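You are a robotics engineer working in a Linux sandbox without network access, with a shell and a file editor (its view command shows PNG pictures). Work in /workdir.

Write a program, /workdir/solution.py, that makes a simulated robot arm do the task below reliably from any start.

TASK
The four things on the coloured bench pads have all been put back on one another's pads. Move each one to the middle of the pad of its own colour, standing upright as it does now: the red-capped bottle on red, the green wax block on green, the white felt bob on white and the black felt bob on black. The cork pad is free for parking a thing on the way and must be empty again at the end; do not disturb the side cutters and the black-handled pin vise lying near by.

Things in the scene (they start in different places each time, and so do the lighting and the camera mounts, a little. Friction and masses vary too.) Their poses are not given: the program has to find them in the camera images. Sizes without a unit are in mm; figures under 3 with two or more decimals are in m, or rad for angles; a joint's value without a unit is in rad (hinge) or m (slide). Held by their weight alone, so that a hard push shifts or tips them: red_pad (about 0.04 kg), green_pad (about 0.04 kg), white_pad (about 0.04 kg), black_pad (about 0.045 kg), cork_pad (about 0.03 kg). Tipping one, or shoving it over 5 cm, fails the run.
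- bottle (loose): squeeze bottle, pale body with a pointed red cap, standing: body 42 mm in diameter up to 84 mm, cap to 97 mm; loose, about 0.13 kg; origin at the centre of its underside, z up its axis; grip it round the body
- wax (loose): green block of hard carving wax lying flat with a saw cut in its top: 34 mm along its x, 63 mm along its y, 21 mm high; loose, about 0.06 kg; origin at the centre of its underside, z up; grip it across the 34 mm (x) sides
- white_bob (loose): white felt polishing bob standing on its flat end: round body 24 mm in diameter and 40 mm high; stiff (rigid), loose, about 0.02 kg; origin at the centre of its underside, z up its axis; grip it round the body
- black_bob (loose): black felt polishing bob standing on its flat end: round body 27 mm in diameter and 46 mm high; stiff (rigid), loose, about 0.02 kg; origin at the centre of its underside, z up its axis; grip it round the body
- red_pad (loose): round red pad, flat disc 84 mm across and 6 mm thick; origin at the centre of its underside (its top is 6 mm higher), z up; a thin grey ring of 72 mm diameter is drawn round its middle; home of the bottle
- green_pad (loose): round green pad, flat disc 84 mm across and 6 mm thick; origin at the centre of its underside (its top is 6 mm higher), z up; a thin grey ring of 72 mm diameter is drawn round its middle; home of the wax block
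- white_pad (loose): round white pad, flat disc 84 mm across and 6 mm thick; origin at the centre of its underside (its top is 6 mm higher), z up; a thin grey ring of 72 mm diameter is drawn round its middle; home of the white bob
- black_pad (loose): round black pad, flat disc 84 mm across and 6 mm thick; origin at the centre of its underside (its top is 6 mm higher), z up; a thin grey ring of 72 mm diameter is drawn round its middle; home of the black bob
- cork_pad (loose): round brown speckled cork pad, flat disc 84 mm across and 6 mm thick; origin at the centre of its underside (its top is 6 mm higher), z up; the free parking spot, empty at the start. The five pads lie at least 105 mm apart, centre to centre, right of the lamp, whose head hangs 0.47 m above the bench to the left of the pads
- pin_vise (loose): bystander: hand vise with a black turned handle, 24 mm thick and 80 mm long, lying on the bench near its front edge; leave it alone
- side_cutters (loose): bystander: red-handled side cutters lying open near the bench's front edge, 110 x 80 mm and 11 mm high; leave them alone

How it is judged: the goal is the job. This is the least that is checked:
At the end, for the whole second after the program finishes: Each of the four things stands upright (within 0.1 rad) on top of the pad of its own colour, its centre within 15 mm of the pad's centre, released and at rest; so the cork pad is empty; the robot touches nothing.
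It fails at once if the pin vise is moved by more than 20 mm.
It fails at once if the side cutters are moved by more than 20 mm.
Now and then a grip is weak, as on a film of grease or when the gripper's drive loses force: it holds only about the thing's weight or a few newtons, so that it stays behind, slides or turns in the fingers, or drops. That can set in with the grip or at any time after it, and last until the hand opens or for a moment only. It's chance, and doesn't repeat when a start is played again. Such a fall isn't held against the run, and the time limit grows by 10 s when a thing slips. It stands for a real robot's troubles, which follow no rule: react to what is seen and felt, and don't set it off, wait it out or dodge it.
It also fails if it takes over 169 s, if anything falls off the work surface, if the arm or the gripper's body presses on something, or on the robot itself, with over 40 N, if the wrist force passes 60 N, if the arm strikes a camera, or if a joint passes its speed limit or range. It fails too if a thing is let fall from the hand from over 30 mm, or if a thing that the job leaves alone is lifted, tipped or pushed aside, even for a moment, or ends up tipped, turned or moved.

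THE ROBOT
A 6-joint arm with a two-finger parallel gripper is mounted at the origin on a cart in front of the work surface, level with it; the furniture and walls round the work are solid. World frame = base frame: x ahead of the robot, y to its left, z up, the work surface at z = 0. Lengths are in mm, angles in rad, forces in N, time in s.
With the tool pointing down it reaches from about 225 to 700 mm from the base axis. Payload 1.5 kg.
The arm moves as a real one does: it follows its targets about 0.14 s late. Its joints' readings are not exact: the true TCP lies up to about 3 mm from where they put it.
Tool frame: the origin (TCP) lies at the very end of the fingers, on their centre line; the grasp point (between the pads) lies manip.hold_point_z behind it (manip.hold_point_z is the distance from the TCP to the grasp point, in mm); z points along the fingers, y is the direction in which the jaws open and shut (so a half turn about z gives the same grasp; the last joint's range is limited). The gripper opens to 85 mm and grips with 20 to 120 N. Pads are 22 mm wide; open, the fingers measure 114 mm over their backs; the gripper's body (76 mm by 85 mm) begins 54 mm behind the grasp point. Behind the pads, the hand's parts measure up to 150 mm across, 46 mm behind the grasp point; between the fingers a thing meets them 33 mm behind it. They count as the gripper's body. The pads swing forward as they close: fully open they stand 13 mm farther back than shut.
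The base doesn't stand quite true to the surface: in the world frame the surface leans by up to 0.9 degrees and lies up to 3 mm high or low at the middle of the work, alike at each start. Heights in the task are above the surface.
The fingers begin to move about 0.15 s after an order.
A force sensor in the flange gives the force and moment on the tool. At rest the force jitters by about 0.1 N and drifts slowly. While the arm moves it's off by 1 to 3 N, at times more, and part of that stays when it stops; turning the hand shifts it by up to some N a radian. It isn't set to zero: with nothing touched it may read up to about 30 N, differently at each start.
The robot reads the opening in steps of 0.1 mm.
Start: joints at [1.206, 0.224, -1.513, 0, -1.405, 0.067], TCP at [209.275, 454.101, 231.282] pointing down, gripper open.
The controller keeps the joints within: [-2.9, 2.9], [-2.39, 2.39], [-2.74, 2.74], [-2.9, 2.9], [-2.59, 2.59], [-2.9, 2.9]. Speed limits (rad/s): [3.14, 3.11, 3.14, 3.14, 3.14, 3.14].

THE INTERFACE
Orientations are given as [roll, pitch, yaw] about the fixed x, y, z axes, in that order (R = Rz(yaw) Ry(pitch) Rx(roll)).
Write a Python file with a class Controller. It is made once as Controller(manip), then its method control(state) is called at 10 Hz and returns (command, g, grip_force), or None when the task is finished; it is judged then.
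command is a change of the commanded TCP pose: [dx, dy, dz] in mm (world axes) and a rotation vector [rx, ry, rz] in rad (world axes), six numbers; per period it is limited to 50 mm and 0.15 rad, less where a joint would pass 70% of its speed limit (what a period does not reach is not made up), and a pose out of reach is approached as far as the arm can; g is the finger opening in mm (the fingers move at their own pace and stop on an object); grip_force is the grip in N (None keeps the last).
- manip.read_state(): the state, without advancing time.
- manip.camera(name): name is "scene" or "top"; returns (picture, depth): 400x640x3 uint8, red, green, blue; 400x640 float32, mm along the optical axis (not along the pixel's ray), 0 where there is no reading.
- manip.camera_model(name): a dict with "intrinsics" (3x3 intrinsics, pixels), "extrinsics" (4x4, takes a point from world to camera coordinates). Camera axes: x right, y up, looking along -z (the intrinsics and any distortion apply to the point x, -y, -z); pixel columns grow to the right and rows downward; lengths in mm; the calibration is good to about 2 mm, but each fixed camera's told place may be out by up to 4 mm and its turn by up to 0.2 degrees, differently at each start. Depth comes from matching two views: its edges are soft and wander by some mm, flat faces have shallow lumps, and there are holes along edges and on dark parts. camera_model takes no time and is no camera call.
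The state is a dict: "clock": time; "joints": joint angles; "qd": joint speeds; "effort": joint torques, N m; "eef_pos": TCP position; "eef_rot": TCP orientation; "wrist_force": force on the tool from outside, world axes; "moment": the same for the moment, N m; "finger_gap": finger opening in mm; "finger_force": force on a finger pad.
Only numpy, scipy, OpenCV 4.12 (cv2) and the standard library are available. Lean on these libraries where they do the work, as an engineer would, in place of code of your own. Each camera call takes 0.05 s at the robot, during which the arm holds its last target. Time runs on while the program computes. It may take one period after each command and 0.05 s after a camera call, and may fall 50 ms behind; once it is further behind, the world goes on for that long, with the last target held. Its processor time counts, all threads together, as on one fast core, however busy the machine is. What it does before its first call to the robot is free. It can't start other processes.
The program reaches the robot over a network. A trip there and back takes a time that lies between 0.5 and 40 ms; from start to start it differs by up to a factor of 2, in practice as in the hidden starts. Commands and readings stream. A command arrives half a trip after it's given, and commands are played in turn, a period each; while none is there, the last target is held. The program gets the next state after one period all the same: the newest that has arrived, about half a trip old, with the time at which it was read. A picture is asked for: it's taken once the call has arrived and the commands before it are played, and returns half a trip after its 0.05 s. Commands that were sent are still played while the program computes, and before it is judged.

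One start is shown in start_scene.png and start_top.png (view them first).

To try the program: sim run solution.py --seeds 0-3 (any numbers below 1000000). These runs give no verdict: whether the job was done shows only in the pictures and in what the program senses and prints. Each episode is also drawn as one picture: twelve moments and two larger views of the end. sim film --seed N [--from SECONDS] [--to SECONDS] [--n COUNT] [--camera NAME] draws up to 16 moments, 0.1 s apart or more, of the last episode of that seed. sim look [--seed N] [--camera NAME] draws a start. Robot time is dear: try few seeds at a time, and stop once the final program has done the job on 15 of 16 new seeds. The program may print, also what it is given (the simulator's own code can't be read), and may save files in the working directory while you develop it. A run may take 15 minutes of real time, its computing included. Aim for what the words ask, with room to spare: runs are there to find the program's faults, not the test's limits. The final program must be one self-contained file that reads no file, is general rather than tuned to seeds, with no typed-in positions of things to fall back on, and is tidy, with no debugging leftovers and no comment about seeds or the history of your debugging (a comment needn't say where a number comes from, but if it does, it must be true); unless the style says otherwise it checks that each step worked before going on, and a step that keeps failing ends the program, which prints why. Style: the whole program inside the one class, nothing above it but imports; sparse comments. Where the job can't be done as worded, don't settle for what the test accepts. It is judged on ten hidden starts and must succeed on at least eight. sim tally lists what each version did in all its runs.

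View /workdir/start_scene.png

View /workdir/start_top.png

```bash
cd /workdir; ls -la; sim --help; sim run --help; sim look --help; sim film --help; nproc; python3 -c "import numpy, scipy, cv2; print(numpy.__version__, scipy.__version__, cv2.__version__)"
```

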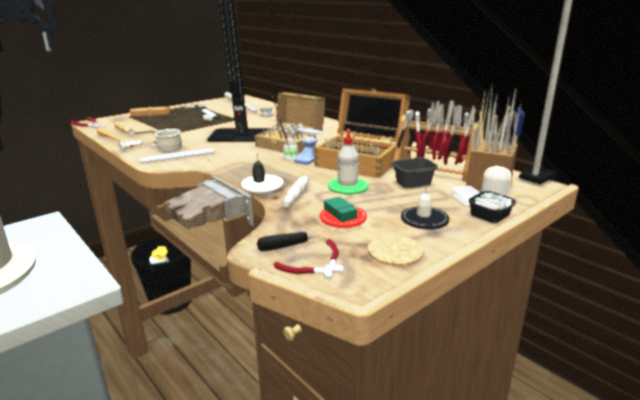

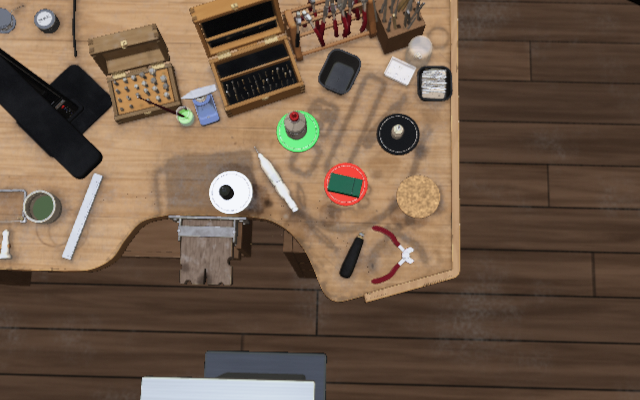

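```text
total 728
drwxr-xr-x  3 agent agent   4096 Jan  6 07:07 .
drwxr-xr-x 23 root  root    4096 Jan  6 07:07 ..
drwxr-xr-x  2 agent agent   4096 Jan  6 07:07 pics
-rw-r--r--  1 agent agent 395412 Jan  1  1970 start_scene.png
-rw-r--r--  1 agent agent 334071 Jan  1  1970 start_top.png
usage: sim [-h] {run,look,film,tally} ...

positional arguments:
  {run,look,film,tally}

options:
  -h, --help            show this help message and exit
usage: sim run [-h] [--seeds SEEDS] [--film] program

positional arguments:
  program

options:
  -h, --help     show this help message and exit
  --seeds SEEDS
  --film
usage: sim look [-h] [--seed SEED] [--camera CAMERA]

options:
  -h, --help       show this help message and exit
  --seed SEED
  --camera CAMERA
usage: sim film [-h] [--seed SEED] [--from START] [--to STOP] [--n N]
                [--camera CAMERA]

options:
  -h, --help       show this help message and exit
  --seed SEED
  --from START
  --to STOP
  --n N
  --camera CAMERA
4
2.3.5 1.16.1 4.12.0
```

```bash
cd /workdir; mkdir -p data; cat > probe.py <<'E'
import numpy as np, pickle, glob
class Controller:
    def __init__(s, manip):
        s.m=manip; s.n=0
    def control(s, st):
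        m=s.m
        d={'state':st,'hp':m.hold_point_z}
        for c in ('top','scene'):
            d[c]=[m.camera(c) for _ in range(3)]
            d[c+'_model']=m.camera_model(c)
        k=len(glob.glob('data/s*.pkl'))
        pickle.dump(d,open('data/s%03d.pkl'%k,'wb'))
        if k==0:
            print(st, m.hold_point_z, d['top_model'], d['scene_model'], [a for a in dir(m) if a[0]!='_'])
        return None
E
time sim run probe.py --seeds 0; ls data pics
```

```text
seed 0: ran (1.62 s)
  peaks (forces smoothed over 0.04 s; joint_speed as a share of its limit): {'wrist_N': 0.02, 'joint_speed': 0.0}
  printed:
    {'clock': 0.0, 'joints': array([ 1.20560366e+00,  2.24358665e-01, -1.51387044e+00,  1.15189306e-04,
           -1.40460115e+00,  6.65946003e-02]), 'qd': array([ 0.00076618, -0.00050208, -0.002407  , -0.0007021 , -0.00042774,
           -0.00035889]), 'effort': array([-1.07219435e-01, -1.82185690e+01,  1.69964744e+01, -5.88683009e-01,
            4.41070124e-03,  1.44171791e-03]), 'eef_pos': array([209.14367063, 453.86007658, 230.71684584]), 'eef_rot': array([-3.14156168e+00,  1.24241478e-03,  1.13898995e+00]), 'wrist_force': array([  3.30312194,   6.04017181, -10.09761254]), 'moment': array([ 0.14238151, -0.18850465, -0.06517086]), 'finger_force': 0.0, 'finger_gap': 85.37400000000001} 18.700000000000003 {'intrinsics': array([[715.85716714,   0.        , 323.67988084],
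           [  0.        , 715.85716714, 192.03196811],
           [  0.        ,   0.        ,   1.        ]]), 'extrinsics': array([[ 4.03164153e-03, -9.99981867e-01,  4.47336644e-03,
            -1.47200547e+02],
           [ 9.84246467e-01,  4.75882812e-03,  1.76737789e-01,
            -5.18654369e+02],
           [-1.76755872e-01,  3.69035170e-03,  9.84247806e-01,
            -1.26240416e+03],
           [ 0.00000000e+00,  0.00000000e+00,  0.00000000e+00,
             1.00000000e+00]])} {'intrinsics': array([[467.18177014,   0.        , 325.65409759],
           [  0.        , 467.18177014, 200.83942132],
           [  0.        ,   0.        ,   1.        ]]), 'extrinsics': array([[ 7.62547749e-01, -6.46129389e-01, -3.22140177e-02,
            -4.89540568e+02],
           [ 2.70583786e-01,  2.73314955e-01,  9.23083609e-01,
            -1.23714551e+02],
           [-5.87626876e-01, -7.12611920e-01,  3.83247840e-01,
            -6.83573422e+02],
           [ 0.00000000e+00,  0.00000000e+00,  0.00000000e+00,
             1.00000000e+00]])} ['Unreachable', 'camera', 'camera_model', 'hold_point_z', 'read_state']
1 run
data:
s000.pkl

pics:

real	0m23.847s
user	0m0.057s
sys	0m0.034s
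```

```bash
cd /workdir; time sim run probe.py --seeds 1-11 | tail -5; ls data pics; cat > v.py <<'E'
import pickle,glob,cv2,numpy as np
fs=sorted(glob.glob('data/s*.pkl'))
ims=[cv2.resize(pickle.load(open(f,'rb'))['top'][0][0][40:320,150:490,::-1],None,fx=1.4,fy=1.4) for f in fs]
cv2.imwrite('m.png',np.vstack([np.hstack(ims[i:i+4]) for i in range(0,12,4)]))
E
python3 v.py
```

View /workdir/m.png

```text
seed 10: ran (1.61 s)
  peaks (forces smoothed over 0.04 s; joint_speed as a share of its limit): {'wrist_N': 0.02, 'joint_speed': 0.0}
seed 11: ran (1.62 s)
  peaks (forces smoothed over 0.04 s; joint_speed as a share of its limit): {'wrist_N': 0.02, 'joint_speed': 0.0}
11 run
data:
s000.pkl
s001.pkl
s002.pkl
s003.pkl
s004.pkl
s005.pkl
s006.pkl
s007.pkl
s008.pkl
s009.pkl
s010.pkl
s011.pkl

pics:

real	1m3.296s
user	0m0.082s
sys	0m0.018s
```

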